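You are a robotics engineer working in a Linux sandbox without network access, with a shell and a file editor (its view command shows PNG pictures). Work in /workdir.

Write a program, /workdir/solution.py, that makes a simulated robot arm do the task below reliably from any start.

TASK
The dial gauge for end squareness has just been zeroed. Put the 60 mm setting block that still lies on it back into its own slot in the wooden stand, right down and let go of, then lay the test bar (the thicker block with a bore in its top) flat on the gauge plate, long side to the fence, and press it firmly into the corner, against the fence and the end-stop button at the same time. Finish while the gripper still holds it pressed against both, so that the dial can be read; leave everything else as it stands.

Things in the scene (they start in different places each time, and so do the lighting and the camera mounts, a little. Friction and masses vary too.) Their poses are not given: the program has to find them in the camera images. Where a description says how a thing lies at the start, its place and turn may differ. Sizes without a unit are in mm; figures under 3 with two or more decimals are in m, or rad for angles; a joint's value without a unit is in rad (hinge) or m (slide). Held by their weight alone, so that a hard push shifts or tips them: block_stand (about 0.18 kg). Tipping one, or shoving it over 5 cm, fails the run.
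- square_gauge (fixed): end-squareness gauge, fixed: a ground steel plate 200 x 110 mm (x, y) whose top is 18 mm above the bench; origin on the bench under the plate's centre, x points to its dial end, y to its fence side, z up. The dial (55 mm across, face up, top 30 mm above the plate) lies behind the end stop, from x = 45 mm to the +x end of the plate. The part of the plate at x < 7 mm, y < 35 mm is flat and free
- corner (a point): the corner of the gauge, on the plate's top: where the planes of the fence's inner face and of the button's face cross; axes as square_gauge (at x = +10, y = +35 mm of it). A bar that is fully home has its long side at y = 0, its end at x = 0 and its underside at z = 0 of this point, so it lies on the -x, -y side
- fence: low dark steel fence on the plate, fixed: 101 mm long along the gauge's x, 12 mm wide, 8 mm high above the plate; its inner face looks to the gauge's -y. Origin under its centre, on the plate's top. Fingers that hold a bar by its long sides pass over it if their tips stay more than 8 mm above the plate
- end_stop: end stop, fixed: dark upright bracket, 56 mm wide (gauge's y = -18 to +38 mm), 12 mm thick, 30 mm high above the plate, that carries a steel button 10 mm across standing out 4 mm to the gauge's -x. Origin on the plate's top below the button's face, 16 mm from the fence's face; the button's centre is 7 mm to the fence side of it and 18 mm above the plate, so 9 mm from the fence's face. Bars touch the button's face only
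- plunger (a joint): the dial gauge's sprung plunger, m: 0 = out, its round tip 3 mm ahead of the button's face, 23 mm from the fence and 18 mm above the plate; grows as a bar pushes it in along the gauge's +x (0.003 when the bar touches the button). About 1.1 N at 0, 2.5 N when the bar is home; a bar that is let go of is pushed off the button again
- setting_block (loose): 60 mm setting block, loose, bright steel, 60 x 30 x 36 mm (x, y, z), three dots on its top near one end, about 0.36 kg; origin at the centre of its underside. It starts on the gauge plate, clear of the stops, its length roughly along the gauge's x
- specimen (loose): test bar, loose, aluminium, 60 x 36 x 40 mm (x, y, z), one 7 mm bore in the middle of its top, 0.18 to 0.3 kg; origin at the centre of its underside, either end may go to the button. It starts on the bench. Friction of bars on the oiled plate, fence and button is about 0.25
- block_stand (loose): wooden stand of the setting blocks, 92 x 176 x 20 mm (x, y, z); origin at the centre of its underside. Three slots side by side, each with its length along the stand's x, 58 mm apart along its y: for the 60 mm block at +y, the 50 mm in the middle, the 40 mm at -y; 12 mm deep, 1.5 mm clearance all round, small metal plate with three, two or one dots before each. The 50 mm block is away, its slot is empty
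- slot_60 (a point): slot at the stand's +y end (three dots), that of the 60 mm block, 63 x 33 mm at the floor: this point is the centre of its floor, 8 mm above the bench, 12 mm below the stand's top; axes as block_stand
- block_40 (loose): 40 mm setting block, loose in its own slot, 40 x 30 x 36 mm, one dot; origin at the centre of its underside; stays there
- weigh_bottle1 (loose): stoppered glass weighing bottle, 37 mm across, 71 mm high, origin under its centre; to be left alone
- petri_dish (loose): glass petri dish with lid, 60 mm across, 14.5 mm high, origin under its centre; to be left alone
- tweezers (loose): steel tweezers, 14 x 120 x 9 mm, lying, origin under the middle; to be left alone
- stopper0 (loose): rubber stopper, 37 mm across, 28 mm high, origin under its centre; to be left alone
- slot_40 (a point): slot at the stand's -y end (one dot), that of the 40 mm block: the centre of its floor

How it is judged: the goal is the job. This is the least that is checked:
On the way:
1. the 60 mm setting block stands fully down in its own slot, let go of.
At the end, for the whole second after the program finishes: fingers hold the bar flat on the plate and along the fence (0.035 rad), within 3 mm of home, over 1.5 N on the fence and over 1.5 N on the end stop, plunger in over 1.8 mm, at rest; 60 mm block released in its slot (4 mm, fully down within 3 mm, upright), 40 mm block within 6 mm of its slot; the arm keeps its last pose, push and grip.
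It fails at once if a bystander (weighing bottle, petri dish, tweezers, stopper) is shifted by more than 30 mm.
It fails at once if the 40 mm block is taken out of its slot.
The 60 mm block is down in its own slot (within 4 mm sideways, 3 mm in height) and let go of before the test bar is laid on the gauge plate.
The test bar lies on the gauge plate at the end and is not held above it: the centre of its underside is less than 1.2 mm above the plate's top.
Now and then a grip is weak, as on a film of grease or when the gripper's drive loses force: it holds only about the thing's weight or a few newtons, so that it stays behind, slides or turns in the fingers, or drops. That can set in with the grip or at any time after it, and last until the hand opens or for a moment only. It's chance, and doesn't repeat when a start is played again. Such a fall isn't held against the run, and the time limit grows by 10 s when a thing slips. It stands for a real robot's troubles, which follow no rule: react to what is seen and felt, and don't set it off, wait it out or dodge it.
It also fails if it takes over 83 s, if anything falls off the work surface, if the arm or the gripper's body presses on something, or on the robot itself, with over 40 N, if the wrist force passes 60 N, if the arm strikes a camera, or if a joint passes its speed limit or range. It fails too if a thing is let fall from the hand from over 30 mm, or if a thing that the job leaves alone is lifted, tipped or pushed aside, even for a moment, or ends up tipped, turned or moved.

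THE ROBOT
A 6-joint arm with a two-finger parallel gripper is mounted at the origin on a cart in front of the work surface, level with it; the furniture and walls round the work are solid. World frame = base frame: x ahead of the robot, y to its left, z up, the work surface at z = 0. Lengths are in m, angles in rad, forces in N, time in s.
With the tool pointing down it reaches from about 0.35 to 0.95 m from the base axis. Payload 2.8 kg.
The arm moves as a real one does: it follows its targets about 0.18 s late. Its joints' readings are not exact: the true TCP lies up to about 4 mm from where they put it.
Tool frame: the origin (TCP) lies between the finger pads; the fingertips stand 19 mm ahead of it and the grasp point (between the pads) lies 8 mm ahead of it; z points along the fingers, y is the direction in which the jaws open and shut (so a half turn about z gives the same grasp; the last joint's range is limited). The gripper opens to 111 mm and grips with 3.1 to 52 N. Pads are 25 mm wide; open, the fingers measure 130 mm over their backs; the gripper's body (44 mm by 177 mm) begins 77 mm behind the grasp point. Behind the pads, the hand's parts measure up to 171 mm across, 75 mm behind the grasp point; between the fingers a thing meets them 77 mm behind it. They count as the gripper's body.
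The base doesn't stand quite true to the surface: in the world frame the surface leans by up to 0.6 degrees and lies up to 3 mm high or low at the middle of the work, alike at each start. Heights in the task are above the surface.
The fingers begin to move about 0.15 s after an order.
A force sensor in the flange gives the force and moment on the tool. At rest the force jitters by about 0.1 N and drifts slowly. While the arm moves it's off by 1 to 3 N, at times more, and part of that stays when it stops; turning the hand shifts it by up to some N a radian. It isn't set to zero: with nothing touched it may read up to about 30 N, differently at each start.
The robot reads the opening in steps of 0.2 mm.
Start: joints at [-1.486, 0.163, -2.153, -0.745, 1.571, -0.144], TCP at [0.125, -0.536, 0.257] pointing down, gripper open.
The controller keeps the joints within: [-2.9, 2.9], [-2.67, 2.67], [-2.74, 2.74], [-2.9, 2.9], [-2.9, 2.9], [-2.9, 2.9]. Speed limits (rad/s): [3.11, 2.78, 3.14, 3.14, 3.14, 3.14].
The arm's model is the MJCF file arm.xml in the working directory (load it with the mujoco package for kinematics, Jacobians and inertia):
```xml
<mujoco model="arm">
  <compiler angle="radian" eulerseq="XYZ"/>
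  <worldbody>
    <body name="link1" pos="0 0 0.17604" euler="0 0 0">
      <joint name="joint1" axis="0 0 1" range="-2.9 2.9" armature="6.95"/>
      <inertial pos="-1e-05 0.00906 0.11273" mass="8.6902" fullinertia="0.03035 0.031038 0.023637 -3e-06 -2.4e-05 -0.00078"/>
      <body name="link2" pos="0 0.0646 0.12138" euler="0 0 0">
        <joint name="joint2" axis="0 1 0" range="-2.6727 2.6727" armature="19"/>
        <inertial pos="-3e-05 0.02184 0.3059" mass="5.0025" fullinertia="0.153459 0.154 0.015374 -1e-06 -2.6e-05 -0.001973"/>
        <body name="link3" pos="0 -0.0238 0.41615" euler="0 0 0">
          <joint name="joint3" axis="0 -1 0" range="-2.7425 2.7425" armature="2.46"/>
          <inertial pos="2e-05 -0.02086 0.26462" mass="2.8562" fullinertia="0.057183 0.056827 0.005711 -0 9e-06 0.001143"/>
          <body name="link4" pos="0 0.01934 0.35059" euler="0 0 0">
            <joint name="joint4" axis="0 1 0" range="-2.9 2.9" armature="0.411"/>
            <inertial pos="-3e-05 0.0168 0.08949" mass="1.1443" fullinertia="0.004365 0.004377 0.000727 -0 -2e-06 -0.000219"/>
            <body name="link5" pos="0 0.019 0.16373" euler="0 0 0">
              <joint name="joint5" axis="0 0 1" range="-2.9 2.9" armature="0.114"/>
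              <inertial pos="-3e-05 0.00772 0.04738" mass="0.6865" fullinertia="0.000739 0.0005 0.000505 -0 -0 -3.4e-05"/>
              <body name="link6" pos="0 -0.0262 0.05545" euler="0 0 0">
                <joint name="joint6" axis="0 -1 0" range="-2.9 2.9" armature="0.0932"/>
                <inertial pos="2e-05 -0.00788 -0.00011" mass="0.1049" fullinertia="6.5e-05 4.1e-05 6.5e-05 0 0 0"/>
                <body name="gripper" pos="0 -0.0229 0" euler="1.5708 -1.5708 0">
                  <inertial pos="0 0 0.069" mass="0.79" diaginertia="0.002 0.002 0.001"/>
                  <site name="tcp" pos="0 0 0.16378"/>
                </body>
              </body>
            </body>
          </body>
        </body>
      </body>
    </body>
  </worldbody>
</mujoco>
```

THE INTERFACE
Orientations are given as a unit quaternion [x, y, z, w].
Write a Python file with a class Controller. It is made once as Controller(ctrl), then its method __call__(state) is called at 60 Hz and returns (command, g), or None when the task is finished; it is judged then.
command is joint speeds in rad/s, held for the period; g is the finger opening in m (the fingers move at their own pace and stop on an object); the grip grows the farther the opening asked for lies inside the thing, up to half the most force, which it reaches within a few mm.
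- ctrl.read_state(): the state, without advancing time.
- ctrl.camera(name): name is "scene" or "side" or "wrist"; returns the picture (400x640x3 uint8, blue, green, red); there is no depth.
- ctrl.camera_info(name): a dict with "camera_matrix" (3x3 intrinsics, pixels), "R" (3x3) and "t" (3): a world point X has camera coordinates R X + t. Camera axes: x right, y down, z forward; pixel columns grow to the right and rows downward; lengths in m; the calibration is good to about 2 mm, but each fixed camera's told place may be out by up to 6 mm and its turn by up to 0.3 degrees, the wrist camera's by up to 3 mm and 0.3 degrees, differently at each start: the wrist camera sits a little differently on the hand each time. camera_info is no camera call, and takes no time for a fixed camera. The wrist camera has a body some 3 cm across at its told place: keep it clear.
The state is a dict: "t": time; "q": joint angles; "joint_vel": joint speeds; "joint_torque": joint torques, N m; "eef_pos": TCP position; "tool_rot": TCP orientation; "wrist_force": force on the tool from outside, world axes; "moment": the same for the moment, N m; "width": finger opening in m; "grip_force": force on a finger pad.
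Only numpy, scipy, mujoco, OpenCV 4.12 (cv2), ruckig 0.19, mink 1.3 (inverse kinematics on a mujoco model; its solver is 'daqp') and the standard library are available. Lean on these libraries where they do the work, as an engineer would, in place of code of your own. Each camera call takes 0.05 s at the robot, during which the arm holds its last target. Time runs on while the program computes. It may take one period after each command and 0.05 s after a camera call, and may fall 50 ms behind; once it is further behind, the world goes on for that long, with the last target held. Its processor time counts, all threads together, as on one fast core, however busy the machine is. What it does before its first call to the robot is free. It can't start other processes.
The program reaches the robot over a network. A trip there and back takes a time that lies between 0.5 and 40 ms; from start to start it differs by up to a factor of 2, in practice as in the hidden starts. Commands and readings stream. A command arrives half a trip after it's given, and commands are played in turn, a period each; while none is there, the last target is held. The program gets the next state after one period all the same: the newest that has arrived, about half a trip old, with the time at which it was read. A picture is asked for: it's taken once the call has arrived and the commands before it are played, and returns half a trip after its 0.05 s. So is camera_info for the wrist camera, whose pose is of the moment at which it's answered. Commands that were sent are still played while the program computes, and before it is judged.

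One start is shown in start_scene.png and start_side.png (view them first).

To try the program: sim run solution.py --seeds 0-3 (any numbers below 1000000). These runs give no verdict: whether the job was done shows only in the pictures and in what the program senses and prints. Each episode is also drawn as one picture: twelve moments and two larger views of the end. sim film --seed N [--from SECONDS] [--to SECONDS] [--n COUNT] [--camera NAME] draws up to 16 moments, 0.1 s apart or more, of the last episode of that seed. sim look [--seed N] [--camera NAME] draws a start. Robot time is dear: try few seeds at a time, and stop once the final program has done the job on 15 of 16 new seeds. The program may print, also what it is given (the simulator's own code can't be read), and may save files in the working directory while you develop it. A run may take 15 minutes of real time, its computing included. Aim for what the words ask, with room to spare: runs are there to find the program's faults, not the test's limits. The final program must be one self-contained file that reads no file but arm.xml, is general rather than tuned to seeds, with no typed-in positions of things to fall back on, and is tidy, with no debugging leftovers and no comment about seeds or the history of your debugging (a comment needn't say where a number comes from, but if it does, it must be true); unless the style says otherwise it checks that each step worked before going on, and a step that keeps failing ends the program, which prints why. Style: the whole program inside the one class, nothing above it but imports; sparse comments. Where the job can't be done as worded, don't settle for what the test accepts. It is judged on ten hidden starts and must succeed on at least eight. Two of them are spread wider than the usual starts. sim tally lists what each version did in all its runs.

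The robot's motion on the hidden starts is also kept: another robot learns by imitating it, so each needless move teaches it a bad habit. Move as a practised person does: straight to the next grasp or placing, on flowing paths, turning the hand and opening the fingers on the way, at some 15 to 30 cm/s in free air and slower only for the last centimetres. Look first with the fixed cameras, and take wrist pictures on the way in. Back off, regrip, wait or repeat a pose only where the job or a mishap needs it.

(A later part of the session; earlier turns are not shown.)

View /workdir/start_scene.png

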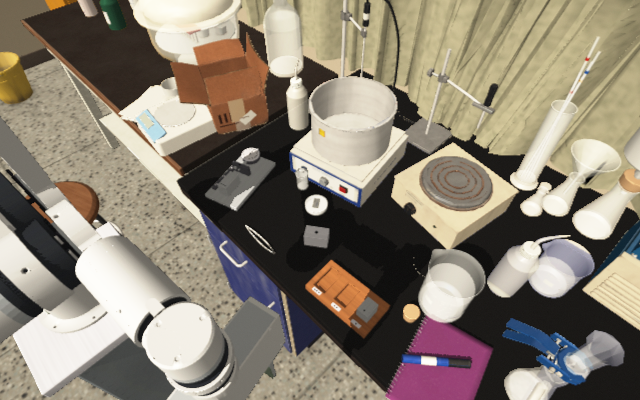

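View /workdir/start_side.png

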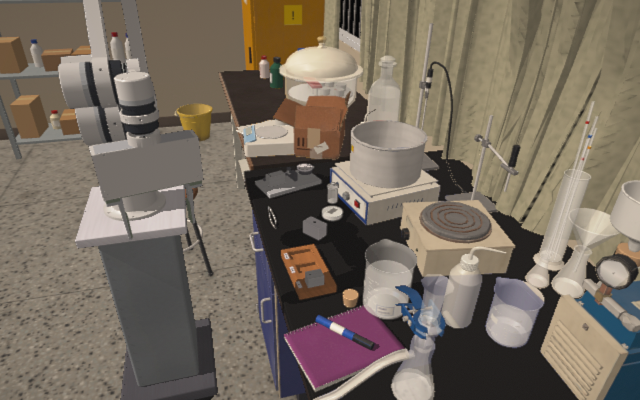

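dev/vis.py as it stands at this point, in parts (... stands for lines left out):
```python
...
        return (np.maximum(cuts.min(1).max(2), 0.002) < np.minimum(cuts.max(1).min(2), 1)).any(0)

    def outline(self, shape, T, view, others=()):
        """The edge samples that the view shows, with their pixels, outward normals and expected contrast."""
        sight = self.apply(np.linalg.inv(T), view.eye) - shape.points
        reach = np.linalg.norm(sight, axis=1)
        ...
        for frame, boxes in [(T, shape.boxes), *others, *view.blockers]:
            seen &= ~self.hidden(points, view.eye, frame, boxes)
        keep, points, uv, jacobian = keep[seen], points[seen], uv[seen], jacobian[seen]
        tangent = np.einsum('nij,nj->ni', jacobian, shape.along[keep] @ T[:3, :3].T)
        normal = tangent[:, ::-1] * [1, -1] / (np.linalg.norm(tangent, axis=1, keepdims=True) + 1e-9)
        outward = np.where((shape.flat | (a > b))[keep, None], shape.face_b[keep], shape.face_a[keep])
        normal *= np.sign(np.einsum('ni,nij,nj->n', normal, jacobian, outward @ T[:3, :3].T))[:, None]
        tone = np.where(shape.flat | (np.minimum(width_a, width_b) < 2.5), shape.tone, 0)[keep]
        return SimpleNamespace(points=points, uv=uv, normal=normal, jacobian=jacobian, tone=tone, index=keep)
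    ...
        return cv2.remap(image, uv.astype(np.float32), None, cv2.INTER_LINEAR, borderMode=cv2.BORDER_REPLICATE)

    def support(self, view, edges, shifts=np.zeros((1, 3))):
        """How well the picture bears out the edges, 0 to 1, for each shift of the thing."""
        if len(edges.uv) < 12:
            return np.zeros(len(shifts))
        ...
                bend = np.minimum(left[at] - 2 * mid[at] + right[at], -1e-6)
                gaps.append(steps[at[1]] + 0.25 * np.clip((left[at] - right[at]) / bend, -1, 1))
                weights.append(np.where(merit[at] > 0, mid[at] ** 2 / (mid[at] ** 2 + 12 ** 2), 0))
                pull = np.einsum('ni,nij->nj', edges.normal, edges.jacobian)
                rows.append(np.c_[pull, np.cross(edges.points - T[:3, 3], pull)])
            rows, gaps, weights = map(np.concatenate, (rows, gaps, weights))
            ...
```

```bash
cd /workdir; cat > solution.py <<'E'
import itertools
from collections import deque
from types import SimpleNamespace

import cv2
import mink
import mujoco
import numpy as np
from ruckig import InputParameter, OutputParameter, Ruckig, Synchronization
from scipy.interpolate import CubicHermiteSpline
from scipy.spatial.transform import Rotation


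class Controller:
    """Puts the setting block back in its slot, then presses the test bar into the gauge's corner."""

    DT = 1 / 60
    CARRY = 0.125
    TRIES = 4
    PRESS = np.array([12.0, 10.0, -5.0])  # on end stop, fence and plate, in the gauge's axes
    LEVEL = (0.02, 0.02, 0.005, 0.008, 0.008, 0.1)

    class Mishap(Exception):
        pass

    def __init__(self, ctrl):
        cv2.setNumThreads(1)
        self.ctrl = ctrl
        self.make_things()
        self.arm = mink.Configuration(mujoco.MjModel.from_xml_path('arm.xml'))
        self.reach_task = mink.FrameTask('tcp', 'site', position_cost=1.0, orientation_cost=1.0)
        self.limits = [mink.ConfigurationLimit(self.arm.model),
                       mink.VelocityLimit(self.arm.model, {f'joint{k}': 2.2 for k in range(1, 7)})]
        self.state = ctrl.read_state()
        self.arm.update(self.state['q'])
        tool = self.tool()
        self.plane = self.make_axes([*tool[:2, 3], self.yaw(tool)], [0.7, 0.7, 5.0], [6.0, 6.0, 40.0])
        self.lift = self.make_axes([tool[2, 3]], [0.8], [8.0])
        self.forces = deque(maxlen=15)
        self.opening = self.state['width']
        self.held = None
        self.job = self.run()

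    def __call__(self, state):
        self.state = state
        self.forces.append(state['wrist_force'])
        try:
            next(self.job)
        except StopIteration:
            return None
        return self.drive(), self.opening

    # ---- the job

    def run(self):
        try:
            self.survey()
            yield from self.attempt(self.block, self.stow_block)
            yield from self.attempt(self.bar, self.seat_bar)
            print('Done: the block is in its slot and the bar is pressed home.')
        except self.Mishap as why:
            print(f'Stopped: {why}')
            yield from self.halt()

    def attempt(self, thing, place):
        for _ in range(self.TRIES):
            try:
                yield from self.pick(thing)
                yield from place()
                return
            except self.Mishap as why:
                print(f'{self.state["t"]:.1f} s: {why}')
            raise self.Mishap('no recovery')

    def pick(self, thing):
        yaw = self.yaw(self.gauge.T)
        self.opening = thing.width + 0.02
        yield from self.travel(self.grasp_pose(thing, yaw), 0.04)
        self.look_at(thing)
        goal = self.grasp_pose(thing, yaw)
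        self.slide_to(goal)
        yield from self.until(lambda: self.time_left(self.plane) < 0.25)
        self.lift_to(goal[2, 3], 0.1)
        yield from self.until(lambda: self.state['eef_pos'][2] < goal[2, 3] + 0.003)
        yield from self.grip(thing)

    def grip(self, thing):
        self.opening = thing.width - 0.012
        yield from self.until(lambda: self.state['grip_force'] > 18, 1.0)
        if abs(self.state['width'] - thing.width) > 0.003 or self.state['grip_force'] < 12:
            raise self.Mishap(f'no firm grip on the {thing.name}')
        thing.in_hand = np.linalg.inv(self.tool()) @ thing.T
        self.held = thing

    def stow_block(self):
        block, stand = self.block, self.stand
        slot = self.pose(0, 0.058, 0.008)
        yield from self.travel(self.place_pose(block, stand.T @ slot), 0.035)
        for height in (0.019, 0.016):
            self.look_past(block, stand)
            goal = self.place_pose(block, stand.T @ slot)
            self.slide_to(goal)
            self.lift_to(goal[2, 3] + height, 0.08)
            yield from self.until(lambda: self.state['eef_pos'][2] < goal[2, 3] + 0.028)
        yield from self.line_up(goal)
        yield from self.touch_down(goal, 0.02)
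        if self.state['eef_pos'][2] > goal[2, 3] + 0.003:
            raise self.Mishap('the block caught on the rim of its slot')
        yield from self.release(0.014)
        block.T = self.tool() @ block.in_hand
        view = self.wrist_view()
        self.refine(stand, view, 0.002, others=[block])
        self.refine(block, view, 0.002, others=[])
        error = (np.linalg.inv(stand.T @ slot) @ block.T)[:3, 3]
        self.note('in slot', error * 1000)
        if np.abs(error).max() > 0.003:
            raise self.Mishap('the block is not down in its slot')
        yield from self.until(lambda: self.state['width'] > block.width + 0.003, 1.0)

    def seat_bar(self):
        bar, gauge = self.bar, self.gauge
        landing = self.pose(-0.026, 0.0135, 0.018)
        yield from self.travel(self.place_pose(bar, gauge.T @ landing), 0.045)
        self.look_past(bar, gauge)
        goal = self.place_pose(bar, gauge.T @ landing)
        self.slide_to(goal)
        yield from self.until(lambda: self.time_left(self.plane) < 0.25)
        self.lift_to(goal[2, 3] + 0.004, 0.07)
        yield from self.until(lambda: self.state['eef_pos'][2] < goal[2, 3] + 0.006)
        yield from self.press_home(goal)

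    def press_home(self, goal):
        axes = self.gauge.T[:3, :3]
        zero = self.force(10)
        home = goal[:3, 3] + axes @ [0.006, 0.0035, 0]
        steady, start = 0, self.state['t']
        while steady < 20:
            push = (zero - self.force()) @ axes
            gap = (home - self.reference()[:3]) @ axes * np.sign(self.PRESS)
            speed = np.clip(0.0003 * (self.PRESS - push), -0.004, 0.004)
            speed += np.sign(self.PRESS) * np.clip(4 * gap, 0, 0.008) * (np.abs(push) < 4)
            self.nudge(axes @ speed * self.DT)
            steady = steady + 1 if np.abs(push - self.PRESS).max() < 2 else 0
            self.note('press', push, (self.state['eef_pos'] - home) @ axes * 1000, gap * 1000, every=6)
            if ((self.state['eef_pos'] - home) @ axes * np.sign(self.PRESS)).max() > 0.005:
                raise self.Mishap('the bar slides in the fingers')
            if self.state['t'] > start + 6:
                raise self.Mishap('the push on the bar does not settle')
            yield from self.tick()
        self.look_past(self.bar, self.gauge)
        error = np.linalg.inv(self.gauge.T @ self.pose(-0.02, 0.017, 0.018)) @ self.tool() @ self.bar.in_hand
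        self.note('home', error[:3, 3] * 1000, np.degrees(Rotation.from_matrix(error[:3, :3]).as_euler('xyz')))
        for _ in range(60):
            self.note('hold', (zero - self.force()) @ axes, every=12)
            yield

    def note(self, *a, every=1):
        pass

    # ---- motion

    def make_axes(self, position, acceleration, jerk):
        n = len(position)
        axes = SimpleNamespace(planner=Ruckig(n, self.DT), now=InputParameter(n), next=OutputParameter(n), fresh=False)
        axes.now.current_position = axes.now.target_position = position
        axes.now.max_velocity, axes.now.max_acceleration, axes.now.max_jerk = [0.1] * n, acceleration, jerk
        axes.now.synchronization = Synchronization.Phase
        return axes

    def reference(self):
        x, y, yaw = self.plane.now.current_position
        return np.array([x, y, self.lift.now.current_position[0], yaw])

    def drive(self):
        for axes in (self.plane, self.lift):
            axes.planner.update(axes.now, axes.next)
            axes.next.pass_to_input(axes.now)
            axes.fresh = False
        self.reach_task.set_target(mink.SE3.from_matrix(self.hand_pose(*self.reference())))
        speeds = mink.solve_ik(self.arm, [self.reach_task], self.DT, 'daqp', damping=1e-6, limits=self.limits)
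        self.arm.integrate_inplace(speeds, self.DT)
        return speeds

    @staticmethod
    def time_left(axes):
        return np.inf if axes.fresh else axes.next.trajectory.duration - axes.next.time

    def slide_to(self, goal, speed=0.28):
        way = goal[:2, 3] - self.reference()[:2]
        speed *= (np.abs(way).max() + 1e-6) / (np.linalg.norm(way) + 1e-6)
        self.plane.now.target_position = [*goal[:2, 3], self.yaw(goal)]
        self.plane.now.max_velocity = [speed, speed, 1.5]
        self.plane.fresh = True

    def lift_to(self, z, speed):
        self.lift.now.target_position, self.lift.now.max_velocity = [z], [speed]
        self.lift.fresh = True

    def nudge(self, step):
        for axes, shift in ((self.plane, [step[0], step[1], 0]), (self.lift, step[2:])):
            axes.now.current_position = np.add(axes.now.current_position, shift)
            axes.now.target_position = np.add(axes.now.target_position, shift)

    def tick(self):
        yield
        if self.held and self.state['width'] < self.held.width - 0.004:
            thing, self.held = self.held, None
            raise self.Mishap(f'the {thing.name} slipped out of the fingers')

    def until(self, done, patience=6.0):
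        end = self.state['t'] + patience
        while not done() and self.state['t'] < end:
            yield from self.tick()

    def halt(self):
        for axes in (self.plane, self.lift):
            speed = np.array(axes.now.current_velocity)
            braking = np.abs(speed / axes.now.max_acceleration).max() / 2 + 0.06
            axes.now.target_position = axes.now.current_position + braking * speed
            axes.fresh = True
        while max(self.time_left(self.plane), self.time_left(self.lift)) > 0:
            yield

    def travel(self, goal, hover):
        """Up, across and down in one arc; returns as the hand comes in, `hover` above the goal."""
        start = self.reference()
        distance = np.linalg.norm(goal[:2, 3] - start[:2])
        if start[2] > self.CARRY:
            self.lift_to(self.CARRY, np.clip((start[2] - self.CARRY) * 0.28 / (distance + 0.03), 0.03, 0.2))
        else:
            self.lift_to(self.CARRY, 0.2)
            yield from self.until(lambda: self.reference()[2] > min(start[2] + 0.028, self.CARRY - 0.02))
        self.slide_to(goal)
        yield from self.until(lambda: self.time_left(self.plane) < 0.3)
        self.lift_to(goal[2, 3] + hover, 0.08)
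        yield from self.until(lambda: self.time_left(self.plane) < 0.02)

    def trim(self, goal):
        """Works off the sideways error that the joints' friction leaves."""
        error = goal[:2, 3] - self.state['eef_pos'][:2]
        if self.time_left(self.plane) < 0.15:
            self.nudge([*np.clip(2.0 * error, -0.003, 0.003) * self.DT, 0])
        return np.abs(error @ goal[:2, :2]).max()

    def line_up(self, goal):
        yield from self.until(lambda: self.trim(goal) < 0.0005, 1.5)

    def force(self, count=4):
        return np.mean(list(self.forces)[-count:], axis=0)

    def touch_down(self, goal, speed):
        zero, floor = self.force(10), goal[2, 3]
        end = self.state['t'] + 6
        while self.force()[2] - zero[2] < 3.5 and self.state['eef_pos'][2] > floor - 0.003 and self.state['t'] < end:
            self.lift_to(floor - 0.004, speed if self.reference()[2] > floor + 0.002 else 0.008)
            if self.state['eef_pos'][2] > floor + 0.01:
                self.trim(goal)
            self.note('down', (self.state['eef_pos'] - goal[:3, 3]) * 1000, self.force() - zero, every=4)
            yield from self.tick()
        self.lift_to(self.state['eef_pos'][2], 0.03)

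    def release(self, room):
        self.opening, self.held = self.held.width + room, None
        yield from self.until(lambda: self.state['grip_force'] < 2, 1.0)

    # ---- geometry

    @staticmethod
    def pose(x=0.0, y=0.0, z=0.0, yaw=0.0):
        c, s = np.cos(yaw), np.sin(yaw)
        return np.array([[c, -s, 0, x], [s, c, 0, y], [0, 0, 1, z], [0, 0, 0, 1]], float)

    @staticmethod
    def frame(R, t):
        return np.block([[R, np.reshape(t, (3, 1))], [0, 0, 0, 1]])

    @staticmethod
    def yaw(T):
        return np.arctan2(T[1, 0], T[0, 0])

    @staticmethod
    def apply(T, points):
        return points @ T[:3, :3].T + T[:3, 3]

    @staticmethod
    def nearest(yaw, to):
        return to + (yaw - to + np.pi / 2) % np.pi - np.pi / 2

    def hand_pose(self, x, y, z, yaw):
        return self.pose(x, y, z, yaw) @ np.diag([1.0, -1, -1, 1])

    def tool(self, state=None):
        state = state or self.state
        return self.frame(Rotation.from_quat(state['tool_rot']).as_matrix(), state['eef_pos'])

    def grasp_pose(self, thing, yaw):
        return self.hand_pose(*thing.T[:2, 3], thing.T[2, 3] + thing.grip_height, self.nearest(self.yaw(thing.T), yaw))

    def place_pose(self, thing, target):
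        turn = self.yaw(self.hand_pose(0, 0, 0, 0) @ thing.in_hand)
        hand = self.hand_pose(0, 0, 0, self.nearest(self.yaw(target) - turn, 0.0))
        return self.pose(*target[:3, 3] - (hand @ thing.in_hand)[:3, 3]) @ hand

    @staticmethod
    def make_thing(name, boxes, discs=(), spacing=3.0, solids=(), **facts):
        """Edge samples of boxes (corner, corner, tone) and level discs (centre, radius, tone), given in mm.

        Tone is +1 for a part brighter than what lies round it, -1 for a darker one, 0 if unknown.
        Solids hide edges and have none of their own.
        """
        rows, axes = [], np.eye(3)
        for lo, hi, tone in boxes:
            mid, half = np.add(lo, hi) / 2, np.subtract(hi, lo) / 2
            for k, sa, sb in itertools.product(range(3), (-1, 1), (-1, 1)):
                a, b = sa * axes[(k + 1) % 3], sb * axes[(k + 2) % 3]
                count = max(1, int(2 * half[k] / spacing / (3 if k == 2 else 1)))
                for s in np.linspace(-half[k], half[k], count + 2)[1:-1]:
                    rows.append([*(mid + (a + b) * half + s * axes[k]), *axes[k], *a, *b, *(2 * half), tone, 0])
        for centre, radius, tone in discs:
            for angle in np.linspace(0, 2 * np.pi, max(8, int(6 * radius / spacing)), endpoint=False):
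                out = np.array([np.cos(angle), np.sin(angle), 0])
                rows.append([*(centre + radius * out), -out[1], out[0], 0, *axes[2], *out, 0, 0, 0, tone, 1])
        rows = np.array(rows)
        return SimpleNamespace(name=name, points=rows[:, :3] / 1000, along=rows[:, 3:6], face_a=rows[:, 6:9],
                               face_b=rows[:, 9:12], extent=rows[:, 12:15] / 1000, tone=rows[:, 15], flat=rows[:, 16] > 0,
                               boxes=np.array([box[:2] for box in (*boxes, *solids)]) / 1000,
                               size=np.subtract(boxes[0][1], boxes[0][0]) / 1000, T=None, **facts)

    def make_things(self):
        self.gauge = self.make_thing(
            'gauge', [((-100, -55, 0), (100, 55, 18), 1), ((-75, 35, 18), (26, 47, 26), -1), ((14, -18, 18), (26, 38, 48), -1)],
            [((72.5, 12, 48), 27, 1)], spacing=6, solids=[((48, -12, 18), (97, 36, 47), 0)])
        self.stand = self.make_thing('stand', [((-46, -88, 0), (46, 88, 20), 1)], spacing=4,
                                     solids=[((-22, -75, 8), (22, -41, 45), 0)])
        self.block = self.make_thing('setting block', [((-30, -15, 0), (30, 15, 36), 0)],
                                     [((-23, y, 36), 1.5, -1) for y in (-6, 0, 6)], width=0.030, grip_height=0.037)
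        self.bar = self.make_thing('test bar', [((-30, -18, 0), (30, 18, 40), 0)], [((0, 0, 40), 3.5, -1)],
                                   width=0.036, grip_height=0.034)

    @staticmethod
    def hand_boxes(width):
        y = width / 2 * 1000 - 1
        fingers = [[(-15, y, -70), (15, y + 15, 21)], [(-22, y, -70), (22, y + 40, -50)]]
        mirrored = [[(a[0], -b[1], a[2]), (b[0], -a[1], b[2])] for a, b in fingers]
        return np.array([*fingers, *mirrored, [(-25, -90, -140), (25, 90, -66)]]) / 1000

    # ---- finding things

    def survey(self):
        info = self.ctrl.camera_info('wrist')
        self.wrist_matrix, self.wrist_mount = info['camera_matrix'], self.frame(info['R'], info['t']) @ self.tool()
        scene, side = self.fixed_view('scene'), self.fixed_view('side')
        gauge, stand, block, bar = self.gauge, self.stand, self.block, self.bar
        blue, _, red = cv2.split(scene.image)
        pale, wood = cv2.log(np.minimum(blue, red) + 25), cv2.log(np.maximum(red - blue, 0) + 25)

        self.identify(gauge, scene, [T @ self.pose(yaw=turn) for T in self.rectangles(scene, pale, gauge.size, 4)
                                     for turn in (0, np.pi)])
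        self.identify(stand, scene, self.rectangles(scene, wood, stand.size, 3))
        ends = self.project(scene, self.apply(stand.T, np.array([[0, -0.058, 0.044], [0, 0.058, 0.044]])))[0]
        steel_end, empty_end = self.sample(cv2.blur(wood, (5, 5)), ends[None])[0]
        if steel_end > empty_end:
            stand.T = stand.T @ self.pose(yaw=np.pi)
        self.identify(bar, scene, [T for T in self.rectangles(scene, pale, bar.size, 10)
                                   if not self.lies_on(T, gauge) and not self.lies_on(T, stand)])

        seen_from_side = self.search(gauge, gauge.T, [side], 0.021, 0.003, [0])[1]
        seen_from_side = self.fit(gauge, seen_from_side, [side], (0.02, 0.02, 1e-4, 1e-3, 1e-3, 0.01))[1]
        views = [scene, self.shifted(side, seen_from_side @ np.linalg.inv(gauge.T))]
        block.T = self.search(block, gauge.T @ self.pose(-0.05, -0.008, 0.018), views, (0.028, 0.028), 0.002,
                              np.arange(-0.36, 0.37, 0.06), [gauge])[1]
        self.note('survey', *[self.show(t.T) for t in (gauge, stand, bar)], self.show(np.linalg.inv(gauge.T) @ block.T))

    def lies_on(self, T, base):
        return (np.abs((np.linalg.inv(base.T) @ T)[:2, 3]) < base.size[:2] / 2).all()

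    def rectangles(self, view, feature, size, count, cell=0.003):
        """Poses within the arm's reach where a bright rectangle shows as the top of a box of this size."""
        top = np.c_[view.P[:, :2], view.P[:, 3] + size[2] * view.P[:, 2]]
        n, found = int(1.1 / cell), []
        a, b = np.round(size[:2] / 2 / cell).astype(int)
        for yaw in np.arange(0, np.pi / 2, 2.2 / max(a, b)):
            grid = (self.pose(0.55, -0.2, 0, yaw) @ np.diag([cell, cell, 1, 1]) @ self.pose(-n / 2, -n / 2))[[0, 1, 3]][:, [0, 1, 3]]
            flat = cv2.warpPerspective(feature, top @ grid, (n, n), flags=cv2.INTER_LINEAR | cv2.WARP_INVERSE_MAP,
                                       borderMode=cv2.BORDER_REPLICATE)
            dx, dy = (np.clip(np.roll(flat, -2, k) - np.roll(flat, 2, k), -0.6, 0.6) for k in (1, 0))
            for turn, p, q in ((0, a, b), (np.pi / 2, b, a)):
                ends, sides = cv2.blur(dx, (1, 2 * q - 1)), cv2.blur(dy, (2 * p - 1, 1))
                score = sum(np.sqrt(np.maximum(edge, 0)) for edge in (
                    np.roll(ends, p, 1), -np.roll(ends, -p, 1), np.roll(sides, q, 0), -np.roll(sides, -q, 0)))
                for _ in range(count):
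                    _, best, _, at = cv2.minMaxLoc(score)
                    cv2.circle(score, at, int(min(a, b)), 0, -1)
                    found.append((best, *(grid @ [*at, 1])[:2], yaw + turn))
        poses = []
        for _, x, y, yaw in sorted(found, reverse=True):
            if 0.33 < np.hypot(x, y) < 0.95 and all(np.hypot(*T[:2, 3] - [x, y]) > size[:2].min() / 2 for T in poses):
                poses.append(self.pose(x, y, 0, yaw))
        return poses[:count]

    def identify(self, thing, view, poses):
        fits = []
        for T in poses:
            T = self.search(thing, T, [view], 0.008, 0.002, np.array([-1, 0, 1]) * 0.006 / thing.size.max())[1]
            fits.append(self.fit(thing, T, [view], (0.02, 0.02, 1e-4, 1e-3, 1e-3, 0.1), reaches=(2, 1.5)))
        self.note(thing.name, sorted([round(float(f[0]), 2) for f in fits])[::-1][:4])
        score, thing.T = max(fits, key=lambda fit: fit[0], default=(0, None))
        if score < 0.3:
            raise self.Mishap(f'the {thing.name} is not in sight')

    def refine(self, thing, view, span, others=(), sigma=LEVEL, turns=(0,)):
        score, T = self.search(thing, thing.T, [view], span, 0.002, turns, others)
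        score, T = self.fit(thing, T, [view], sigma, others)
        self.note('refine', thing.name, round(float(score), 2), self.show(T), self.show(np.linalg.inv(thing.T) @ T))
        if score < 0.25:
            raise self.Mishap(f'the {thing.name} is not where it was expected')
        thing.T = T

    def look_at(self, thing):
        view = self.wrist_view()
        if thing is self.bar:
            self.refine(thing, view, 0.016, turns=np.arange(-0.12, 0.13, 0.06))
            return
        on_gauge = np.linalg.inv(self.gauge.T) @ thing.T
        self.refine(self.gauge, view, 0.016, [thing], turns=(-0.025, 0, 0.025))
        thing.T = self.gauge.T @ on_gauge
        self.refine(thing, view, 0.006, sigma=(0.02, 0.02, 2e-4, 1e-3, 1e-3, 0.1), turns=np.arange(-0.1, 0.11, 0.05))

    def look_past(self, thing, base):
        """Measures the thing in the hand and the place for it in one picture, so the camera's error cancels."""
        view = self.wrist_view()
        thing.T = view.tool @ thing.in_hand
        self.refine(thing, view, 0.004, sigma=(0.005, 0.005, 0.001, 0.005, 0.01, 0.05))
        thing.in_hand = np.linalg.inv(view.tool) @ thing.T
        self.refine(base, view, 0.016, [thing], turns=(-0.025, 0, 0.025))

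    # ---- pictures

    def make_view(self, image, matrix, world_to_camera, blockers=(), tool=None):
        image = image.astype(np.float32)
        smooth = cv2.GaussianBlur(cv2.log(cv2.transform(image, np.full((1, 3), 1 / 3)) + 25), (0, 0), 0.7)
        slope = cv2.merge([cv2.Sobel(smooth, -1, 1, 0, scale=1 / 8), cv2.Sobel(smooth, -1, 0, 1, scale=1 / 8)])
        return SimpleNamespace(image=image, slope=slope, P=matrix @ world_to_camera[:3], focal=matrix[0, 0],
                               eye=np.linalg.inv(world_to_camera)[:3, 3], blockers=list(blockers), tool=tool)

    def fixed_view(self, name):
        info = self.ctrl.camera_info(name)
        return self.make_view(self.ctrl.camera(name), info['camera_matrix'], self.frame(info['R'], info['t']))

    def shifted(self, view, error):
        return SimpleNamespace(**{**vars(view), 'P': view.P @ error, 'eye': self.apply(np.linalg.inv(error), view.eye)})

    def wrist_view(self):
        before = self.ctrl.read_state()
        image = self.ctrl.camera('wrist')
        after = self.state = self.ctrl.read_state()
        path = CubicHermiteSpline(*([before[key], after[key]] for key in ('t', 'q', 'joint_vel')))
        q = path(max(after['t'] - 0.05, before['t']))
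        tool = mink.Configuration(self.arm.model, q).get_transform_frame_to_world('tcp', 'site').as_matrix()
        return self.make_view(image, self.wrist_matrix, self.wrist_mount @ np.linalg.inv(tool),
                              [(tool, self.hand_boxes(before['width']))], tool)

    @staticmethod
    def project(view, points):
        h = points @ view.P[:, :3].T + view.P[:, 3]
        uv = h[:, :2] / h[:, 2:]
        return uv, (view.P[:2, :3] - uv[:, :, None] * view.P[2, :3]) / h[:, 2, None, None]

    @staticmethod
    def sample(image, uv):
        return cv2.remap(image, uv.astype(np.float32), None, cv2.INTER_LINEAR, borderMode=cv2.BORDER_REPLICATE)

    def hidden(self, points, eye, T, boxes):
        inverse = np.linalg.inv(T)
        points = self.apply(inverse, points)
        cuts = (boxes[:, :, None] - points) / (self.apply(inverse, eye) - points + 1e-9)
        return (np.maximum(cuts.min(1).max(2), 0.002) < np.minimum(cuts.max(1).min(2), 1)).any(0)

    def outline(self, thing, T, view, others=()):
        """The edge samples that the view shows, with their pixels, outward normals and expected contrast."""
        sight = self.apply(np.linalg.inv(T), view.eye) - thing.points
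        scale = view.focal / (sight ** 2).sum(1)
        a, b = (sight * thing.face_a).sum(1), (sight * thing.face_b).sum(1)
        pixels_a = a * np.abs(thing.face_b * thing.extent).sum(1) * scale
        pixels_b = b * np.abs(thing.face_a * thing.extent).sum(1) * scale
        keep = np.flatnonzero(np.where(thing.flat, a > 0, np.maximum(pixels_a, pixels_b) > 2.5))
        points = self.apply(T, thing.points[keep])
        uv, jacobian = self.project(view, points)
        seen = (uv > 4).all(1) & (uv < np.array(view.image.shape[1::-1]) - 5).all(1)
        for frame, boxes in [(T, thing.boxes), *((other.T, other.boxes) for other in others), *view.blockers]:
            seen &= ~self.hidden(points, view.eye, frame, boxes)
        keep, points, uv, jacobian = keep[seen], points[seen], uv[seen], jacobian[seen]
        tangent = np.einsum('nij,nj->ni', jacobian, thing.along[keep] @ T[:3, :3].T)
        normal = tangent[:, ::-1] * [1, -1] / (np.linalg.norm(tangent, axis=1, keepdims=True) + 1e-9)
        outward = np.where((thing.flat | (pixels_a > pixels_b))[keep, None], -thing.face_b[keep], -thing.face_a[keep])
        normal *= -np.sign(np.einsum('ni,nij,nj->n', normal, jacobian, outward @ T[:3, :3].T))[:, None]
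        tone = np.where(thing.flat | (np.minimum(pixels_a, pixels_b) < 2.5), thing.tone, 0)[keep]
        return SimpleNamespace(points=points, uv=uv, normal=normal, jacobian=jacobian, tone=tone)

    def support(self, view, edges, shifts=((0, 0, 0),)):
        """How well the picture bears out the edges, 0 to 1, for each shift of the thing."""
        if len(edges.uv) < 12:
            return np.zeros(len(shifts))
        uv, jacobian, normal, tone = map(np.float32, (edges.uv, edges.jacobian, edges.normal, edges.tone))
        slope = self.sample(view.slope, uv + (np.float32(shifts) @ jacobian.reshape(-1, 3).T).reshape(len(shifts), -1, 2))
        across = slope[..., 0] * normal[:, 0] + slope[..., 1] * normal[:, 1]
        along = slope[..., 0] * normal[:, 1] - slope[..., 1] * normal[:, 0]
        strength = np.maximum(np.where(tone == 0, np.abs(across), -tone * across) - np.abs(along), 0)
        return (strength / (strength + 0.025)).mean(1)

    def search(self, thing, T, views, span, step, turns, others=()):
        """The best-supported pose on a level grid round T."""
        xs, ys = (np.arange(-s, s + step / 2, step) for s in np.broadcast_to(span, 2))
        shifts = np.array([(x, y, 0) for x in xs for y in ys]) @ self.pose(yaw=self.yaw(T))[:3, :3].T
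        best = (-1.0, T)
        for turn in turns:
            turned = self.pose(*T[:3, 3], turn) @ self.pose(*-T[:3, 3]) @ T
            score = np.mean([self.support(view, self.outline(thing, turned, view, others), shifts) for view in views], 0)
            if score.max() > best[0]:
                best = (score.max(), self.pose(*shifts[score.argmax()]) @ turned)
        return best

    def measure(self, view, edges, reach):
        """Pixels from each edge sample, along its normal, to the edge in the picture, and how far to trust them."""
        steps = np.arange(-reach - 1.5, reach + 1.6, 0.5)
        line = edges.uv[:, None] + steps[:, None] * edges.normal[:, None]
        side = edges.normal[:, None, ::-1] * [1, -1]
        profile = sum(self.sample(view.image, line + k * side) for k in (-1, 0, 1)) / 3
        rise = profile[:, 4:] - profile[:, :-4]
        tone = edges.tone[:, None]
        rise = np.where(tone == 0, np.sqrt((rise ** 2).mean(2)), -tone * rise.mean(2))
        left, mid, right, steps = rise[:, :-2], rise[:, 1:-1], rise[:, 2:], steps[3:-3]
        merit = np.where((mid >= left) & (mid > right), mid, 0) * np.exp(-(steps / reach) ** 2)
        at = np.arange(len(merit)), merit.argmax(1)
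        bend = np.minimum(left[at] - 2 * mid[at] + right[at], -1e-6)
        gaps = steps[at[1]] + 0.25 * np.clip((left[at] - right[at]) / bend, -1, 1)
        return gaps, np.where(merit[at] > 0, mid[at] ** 2 / (mid[at] ** 2 + 12 ** 2), 0)

    def fit(self, thing, T, views, sigma, others=(), reaches=(4, 3, 2, 2)):
        """Robust fit of the edges; sigma is the doubt in T (along x, y, z, then about them)."""
        prior, stiffness = T, np.diag(1 / np.square(sigma))
        view, = views
        for reach in reaches:
            edges = self.outline(thing, T, view, others)
            if len(edges.uv) < 12:
                return 0.0, T
            gaps, trust = self.measure(view, edges, reach)
            pull = np.einsum('ni,nij->nj', edges.normal, edges.jacobian)
            rows = np.c_[pull, np.cross(edges.points - T[:3, 3], pull)]
            offset = np.r_[T[:3, 3] - prior[:3, 3], Rotation.from_matrix(T[:3, :3] @ prior[:3, :3].T).as_rotvec()]
            change = np.zeros(6)
            for scale in (reach / 2, reach / 4, reach / 4):
                weighted = rows.T * trust / (1 + ((gaps - rows @ change) / scale) ** 2) ** 2
                change = np.linalg.solve(weighted @ rows + stiffness, weighted @ gaps - stiffness @ offset)
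            T = self.frame(Rotation.from_rotvec(change[3:]).as_matrix() @ T[:3, :3], T[:3, 3] + change[:3])
        return self.support(view, self.outline(thing, T, view, others))[0], T

    def show(self, T):
        return np.r_[T[:3, 3] * 1000, np.degrees(Rotation.from_matrix(T[:3, :3]).as_euler('xyz'))]
E
cat > dev/wrap.py <<'E'


import pickle, time
np.set_printoptions(precision=1, suppress=True, linewidth=220)
class Tap:
    def __init__(s, c): s.c = c; s.pics = []
    def read_state(s): return s.c.read_state()
    def camera_info(s, n):
        i = s.c.camera_info(n); s.pics.append(dict(n=n, info=i)); return i
    def camera(s, n):
        a = s.c.read_state(); im = s.c.camera(n); s.pics.append(dict(n=n, im=im, a=a, b=s.c.read_state())); return im
Base = Controller
class Controller(Base):
    def __init__(s, ctrl):
        s.log = []; s.notes = []; s.tap = Tap(ctrl); super().__init__(s.tap)
    def note(s, *a, every=1):
        if len(s.log) % every == 0:
            s.notes.append(' '.join(['%.2f' % s.state['t']] + [str(x) for x in a]))
    def __call__(s, st):
        try: r = super().__call__(st)
        except Exception:
            import traceback; traceback.print_exc(); print(traceback.format_exc()); r = None
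        s.log.append((st, s.reference(), s.opening))
        if r is None:
            n = '/workdir/dev/runs/%d' % (time.time_ns() // 10**6 % 10**8)
            pickle.dump(dict(log=s.log, pics=s.tap.pics), open(n + '.pkl', 'wb')); open(n + '.txt', 'w').write('\n'.join(s.notes) + '\n'); print(n)
        return r
E
mkdir -p dev/runs
cat > dev/t2.py <<'E'
import sys;sys.path.insert(0,'.')
from solution import *
import pickle,glob,time
np.set_printoptions(precision=1,suppress=True,linewidth=220)
class Fake:
    def __init__(s,d): s.d=d
    def read_state(s): return s.d['st']
    def camera(s,n): return s.d[n][0]
    def camera_info(s,n): return s.d[n][1]
ds=[pickle.load(open(f,'rb')) for f in sorted(glob.glob('dev/cap/*'))]
for f in sorted(glob.glob('dev/sv/*')):
    P=pickle.load(open(f,'rb'))['pics'];d={p['n']:(p['im'],p['info']) for p in P[:3]};d['st']=P[0]['a'];ds.append(d)
for f in ['start_scene.png']+sorted(glob.glob('dev/look/scene*')):
    d=dict(ds[0]);d['scene']=(cv2.imread(f),ds[0]['scene'][1]);d['look']=f;ds.append(d)
ims=[]
for d in ds:
    C=Controller(Fake(d));N=[];C.note=lambda *a:N.append(a);t0=time.time()
    C.survey()
    print(d.get('look',''),[n[1] for n in N[:3]],[x[[0,1,5]] for x in N[3][1:]],round(time.time()-t0,2))
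    im=cv2.resize(d['scene'][0],None,fx=2,fy=2,interpolation=cv2.INTER_CUBIC);v=C.fixed_view('scene')
    for t,col in ((C.gauge,(0,255,0)),(C.stand,(255,0,0)),(C.bar,(0,0,255)),(C.block,(0,0,255))):
        if t is C.block and 'look' in d: continue
        for u in C.outline(t,t.T,v).uv: cv2.circle(im,tuple((u*2+.5).round().astype(int)),0,col,-1)
    ims.append(im[250:700,350:850])
cv2.imwrite('dev/a.png',np.vstack([np.hstack(ims[4*r:4*r+4]) for r in range(3)]))
E
python dev/t2.py
```

View /workdir/dev/a.png

```text
 [[0.82, 0.49, 0.41, 0.39], [0.91, 0.21, 0.2], [0.88, 0.53, 0.46, 0.44]] [array([ 559.7, -443. ,    3. ]), array([468.7,  -1.3, -11.7]), array([ 565.8, -276.1,   97.6]), array([-52.,   6.,  -0.])] 0.34
 [[0.68, 0.59, 0.41, 0.38], [0.92, 0.45, 0.19], [0.92, 0.55, 0.51, 0.4]] [array([502.2,  59.9, -14.4]), array([ 435.2, -377.8,  -15.5]), array([ 464.2, -196. ,   47.1]), array([-44. ,   8. ,  -3.4])] 0.31
 [[0.68, 0.54, 0.4, 0.37], [0.89, 0.19, 0.18], [0.86, 0.54, 0.49, 0.48]] [array([493.9,  27.1, -17.4]), array([ 426.8, -316.1,    7.3]), array([ 539.2, -267.4,  174.3]), array([-40. ,   8. ,   3.4])] 0.33
 [[0.83, 0.49, 0.45, 0.41], [0.91, 0.42, 0.27], [0.91, 0.56, 0.52, 0.51]] [array([ 505.1, -436.7,   15.5]), array([439.6,  33. ,  -3.2]), array([ 444.8, -188.4,   48.3]), array([-52. ,   8. ,  -3.4])] 0.34
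 [[0.78, 0.46, 0.4, 0.39], [0.91, 0.2, 0.2], [0.92, 0.6, 0.52, 0.51]] [array([ 540. , -387.2,   -7.4]), array([514.6,  43.1, -15.6]), array([ 458.3, -248.1,   65.1]), array([-38.,   6.,   0.])] 0.33
 [[0.73, 0.5, 0.41, 0.38], [0.9, 0.23, 0.2], [0.88, 0.53, 0.52, 0.44]] [array([512.5,  -6.2,  -4.4]), array([ 549.9, -321.8,   -6.1]), array([ 426.4, -160.1,   98.2]), array([-52. ,   4. ,  -6.9])] 0.34
 [[0.65, 0.5, 0.38, 0.37], [0.91, 0.2, 0.17], [0.9, 0.52, 0.47, 0.46]] [array([540.7,  18.3, -14.7]), array([ 509.2, -385.8,  -11.2]), array([ 422.8, -163.5,  133.7]), array([-46. ,  10. ,  -3.4])] 0.32
 [[0.75, 0.49, 0.4, 0.38], [0.86, 0.2, 0.19], [0.87, 0.49, 0.47, 0.44]] [array([ 501.4, -397.1,   -9.8]), array([498. ,  -7.1,  10.5]), array([ 449.7, -160.4,   17.7]), array([-46. ,   2. ,  -3.4])] 0.33
 [[0.68, 0.54, 0.4, 0.37], [0.89, 0.19, 0.18], [0.86, 0.54, 0.49, 0.48]] [array([493.9,  27.1, -17.4]), array([ 426.8, -316.1,    7.3]), array([ 539.2, -267.4,  174.3]), array([-40. ,   8. ,   3.4])] 0.33
 [[0.83, 0.49, 0.45, 0.41], [0.91, 0.42, 0.27], [0.91, 0.56, 0.52, 0.51]] [array([ 505.1, -436.7,   15.5]), array([439.6,  33. ,  -3.2]), array([ 444.8, -188.4,   48.3]), array([-52. ,   8. ,  -3.4])] 0.31
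 [[0.66, 0.49, 0.39, 0.35], [0.9, 0.23, 0.18], [0.9, 0.57, 0.48, 0.44]] [array([522.7,  45.9, -12.6]), array([ 481.8, -407.1,   11.3]), array([ 552.1, -246.3,   47.4]), array([-40.,  12.,   0.])] 0.32
start_scene.png [[0.72, 0.49, 0.39, 0.38], [0.85, 0.21, 0.13], [0.79, 0.53, 0.46, 0.44]] [array([441.9,  14.4,  21.6]), array([ 435.7, -448.7,    8.4]), array([ 482.7, -280.8,  131.8]), array([-32. ,   4. , -20.6])] 0.32
dev/look/scene_0.png [[0.66, 0.51, 0.43, 0.36], [0.87, 0.18, 0.09], [0.86, 0.57, 0.52, 0.48]] [array([489.8,  54.6, -12. ]), array([ 443.7, -296.1,   11.2]), array([ 557.4, -236.4,  178.6]), array([-42. ,   8. ,   3.4])] 0.31
dev/look/scene_1.png [[0.84, 0.49, 0.44, 0.41], [0.91, 0.26, 0.2], [0.91, 0.55, 0.54, 0.53]] [array([ 495.6, -434.2,   18.7]), array([402. ,  30.8,   0.3]), array([ 419.8, -188.6,   51. ]), array([-54. ,  10. ,  -6.9])] 0.33
dev/look/scene_10.png [[0.67, 0.49, 0.39, 0.35], [0.89, 0.15, 0.11], [0.9, 0.57, 0.48, 0.47]] [array([490.2,  63.5,  -9.5]), array([ 480.9, -396.3,   15.3]), array([ 540.4, -228.3,   51.6]), array([-40.,   8.,   0.])] 0.34
dev/look/scene_11.png [[0.69, 0.58, 0.4, 0.4], [0.92, 0.26, 0.2], [0.87, 0.52, 0.51, 0.46]] [array([528.3,  59.5, -14.6]), array([ 464. , -479.7,  -10.9]), array([ 572.2, -257.4,   98.2]), array([-50. ,   2. ,   3.4])] 0.36
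dev/look/scene_12.png [[0.81, 0.45, 0.43, 0.39], [0.68, 0.2, 0.08], [0.88, 0.52, 0.48, 0.48]] [array([ 565.5, -412.3,   -9.5]), array([495.8,  -5.4, -12.7]), array([ 586.4, -279.4,  172.9]), array([-46. , -14. ,  10.3])] 0.38
dev/look/scene_13.png [[0.74, 0.44, 0.42, 0.4], [0.83, 0.2, 0.15], [0.89, 0.57, 0.53, 0.49]] [array([ 554.2, -354.2,   -7. ]), array([483.2,  80.3, -13.7]), array([ 545.9, -109.9,   70.3]), array([-40. ,   6. ,  -3.4])] 0.38
dev/look/scene_14.png [[0.82, 0.48, 0.39, 0.34], [0.85, 0.24, 0.21], [0.85, 0.52, 0.5, 0.46]] [array([ 460.7, -358.3,   16.2]), array([533.8,  57.5,  11.8]), array([ 516.4, -105.1,   94.9]), array([-44.,   8.,  -0.])] 0.36
dev/look/scene_15.png [[0.69, 0.53, 0.4, 0.37], [0.9, 0.16, 0.16], [0.9, 0.53, 0.47, 0.43]] [array([455.6,  39.8, -11.4]), array([ 548.5, -334.2,   -1. ]), array([ 427. , -144.5, -179. ]), array([-38. ,  10. ,   6.9])] 0.3
dev/look/scene_16.png [[0.77, 0.47, 0.4, 0.37], [0.9, 0.21, 0.19], [0.89, 0.51, 0.5, 0.43]] [array([ 558.2, -396.4,   -3.8]), array([493. , -16.3,  13.3]), array([ 559.4, -208.5,   81.6]), array([-40.,   2.,   0.])] 0.33
dev/look/scene_17.png [[0.7, 0.5, 0.42, 0.38], [0.91, 0.23, 0.05], [0.88, 0.66, 0.52, 0.44]] [array([517.3,  10. ,  -1.3]), array([ 439.7, -390.4,    6.9]), array([ 500.8, -172.6,    4.3]), array([-52. ,   4. ,  -6.9])] 0.34
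dev/look/scene_18.png [[0.75, 0.51, 0.4, 0.37], [0.88, 0.21, 0.18], [0.88, 0.49, 0.46, 0.42]] [array([ 491. , -396.4,  -11.3]), array([425.9, -57.3,   5.3]), array([ 428.2, -235. ,  109.1]), array([-50. ,   4. ,   3.4])] 0.34
dev/look/scene_19.png [[0.75, 0.53, 0.45, 0.42], [0.89, 0.22, 0.19], [0.91, 0.51, 0.46, 0.42]] [array([ 496.9, -364.7,  -14.6]), array([517.6,  31.6,   2.1]), array([ 441.4, -185.1,  164.1]), array([-40. ,  10. ,  -3.4])] 0.33
dev/look/scene_2.png [[0.72, 0.57, 0.36, 0.35], [0.91, 0.46, 0.17], [0.92, 0.56, 0.52, 0.49]] [array([495.7,  95.1, -12.1]), array([ 448.7, -352.4,  -12.9]), array([ 469.1, -166.1,   49.9]), array([-44. ,   6. ,  -3.4])] 0.35
dev/look/scene_20.png [[0.8, 0.46, 0.41, 0.4], [0.84, 0.3, 0.17], [0.83, 0.63, 0.59, 0.54]] [array([ 551.4, -377.9,    6.2]), array([479.5, -37.6,  22.9]), array([ 445.6, -242.1,   72. ]), array([-36. ,   6. , -17.2])] 0.34
dev/look/scene_21.png [[0.61, 0.49, 0.42, 0.38], [0.93, 0.24, 0.21], [0.92, 0.61, 0.55, 0.52]] [array([579.4,  42.2, -12.9]), array([ 466.2, -465.5,  -12.1]), array([ 519.6, -218.8,   58.3]), array([-44. ,   4. ,  10.3])] 0.31
dev/look/scene_22.png [[0.8, 0.48, 0.38, 0.38], [0.87, 0.21, 0.19], [0.87, 0.51, 0.48, 0.48]] [array([ 534.6, -378.8,    9.8]), array([499. ,  54.8,  16.1]), array([ 466.1, -141. , -177.1]), array([-44. ,   6. ,  -3.4])] 0.34
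dev/look/scene_23.png [[0.65, 0.5, 0.41, 0.36], [0.88, 0.15, 0.11], [0.9, 0.52, 0.52, 0.51]] [array([498. ,  18.3, -12.8]), array([ 503.8, -278.6,   -9.2]), array([441.9, -97. ,  45. ]), array([-46. ,   6. , -10.3])] 0.35
dev/look/scene_3.png [[0.82, 0.49, 0.41, 0.38], [0.91, 0.2, 0.2], [0.88, 0.52, 0.47, 0.45]] [array([ 559.7, -443. ,    3. ]), array([468.6,  -1.4, -11.7]), array([ 565.8, -276.1,   97.6]), array([-52.,   6.,  -0.])] 0.36
dev/look/scene_4.png [[0.66, 0.5, 0.42, 0.36], [0.9, 0.36, 0.14], [0.89, 0.49, 0.47, 0.42]] [array([523.6,  47.8, -10.2]), array([ 513.7, -364.5,   -8.3]), array([ 414. , -145.1,  137.9]), array([-46. ,  10. ,  -3.4])] 0.35
dev/look/scene_5.png [[0.79, 0.46, 0.37, 0.37], [0.9, 0.4, 0.11], [0.92, 0.57, 0.55, 0.53]] [array([ 523.9, -394.3,   -2.3]), array([459.2,  26. , -10.6]), array([ 429. , -263.3,   70.2]), array([-38.,   8.,  -0.])] 0.35
dev/look/scene_6.png [[0.73, 0.5, 0.39, 0.38], [0.9, 0.23, 0.2], [0.87, 0.53, 0.52, 0.46]] [array([477.8, -13.5,   0.7]), array([ 537.6, -321. ,   -2.1]), array([ 401.6, -172.5,  102.4]), array([-54. ,   2. ,  -3.4])] 0.37
dev/look/scene_7.png [[0.75, 0.46, 0.39, 0.38], [0.84, 0.19, 0.18], [0.88, 0.5, 0.47, 0.38]] [array([ 498.9, -382.4,   -3.7]), array([451.5,  -1.6,  17.1]), array([ 420.6, -155.1,   22.6]), array([-46. ,   4. ,  -3.4])] 0.37
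dev/look/scene_8.png [[0.71, 0.48, 0.38, 0.36], [0.89, 0.53, 0.46], [0.89, 0.51, 0.5, 0.49]] [array([462.6,  53.5,  14.5]), array([ 501.3, -420.6,    0.5]), array([ 382.1, -157.2,   88.2]), array([-44. ,   4. ,  -6.9])] 0.35
dev/look/scene_9.png [[0.81, 0.48, 0.46, 0.41], [0.87, 0.2, 0.12], [0.92, 0.61, 0.54, 0.51]] [array([ 504.2, -349.5,   15.3]), array([486.8, -43.6,  19.2]), array([ 520.5, -201.4,   58. ]), array([-50. ,   8. ,  -6.9])] 0.33
```

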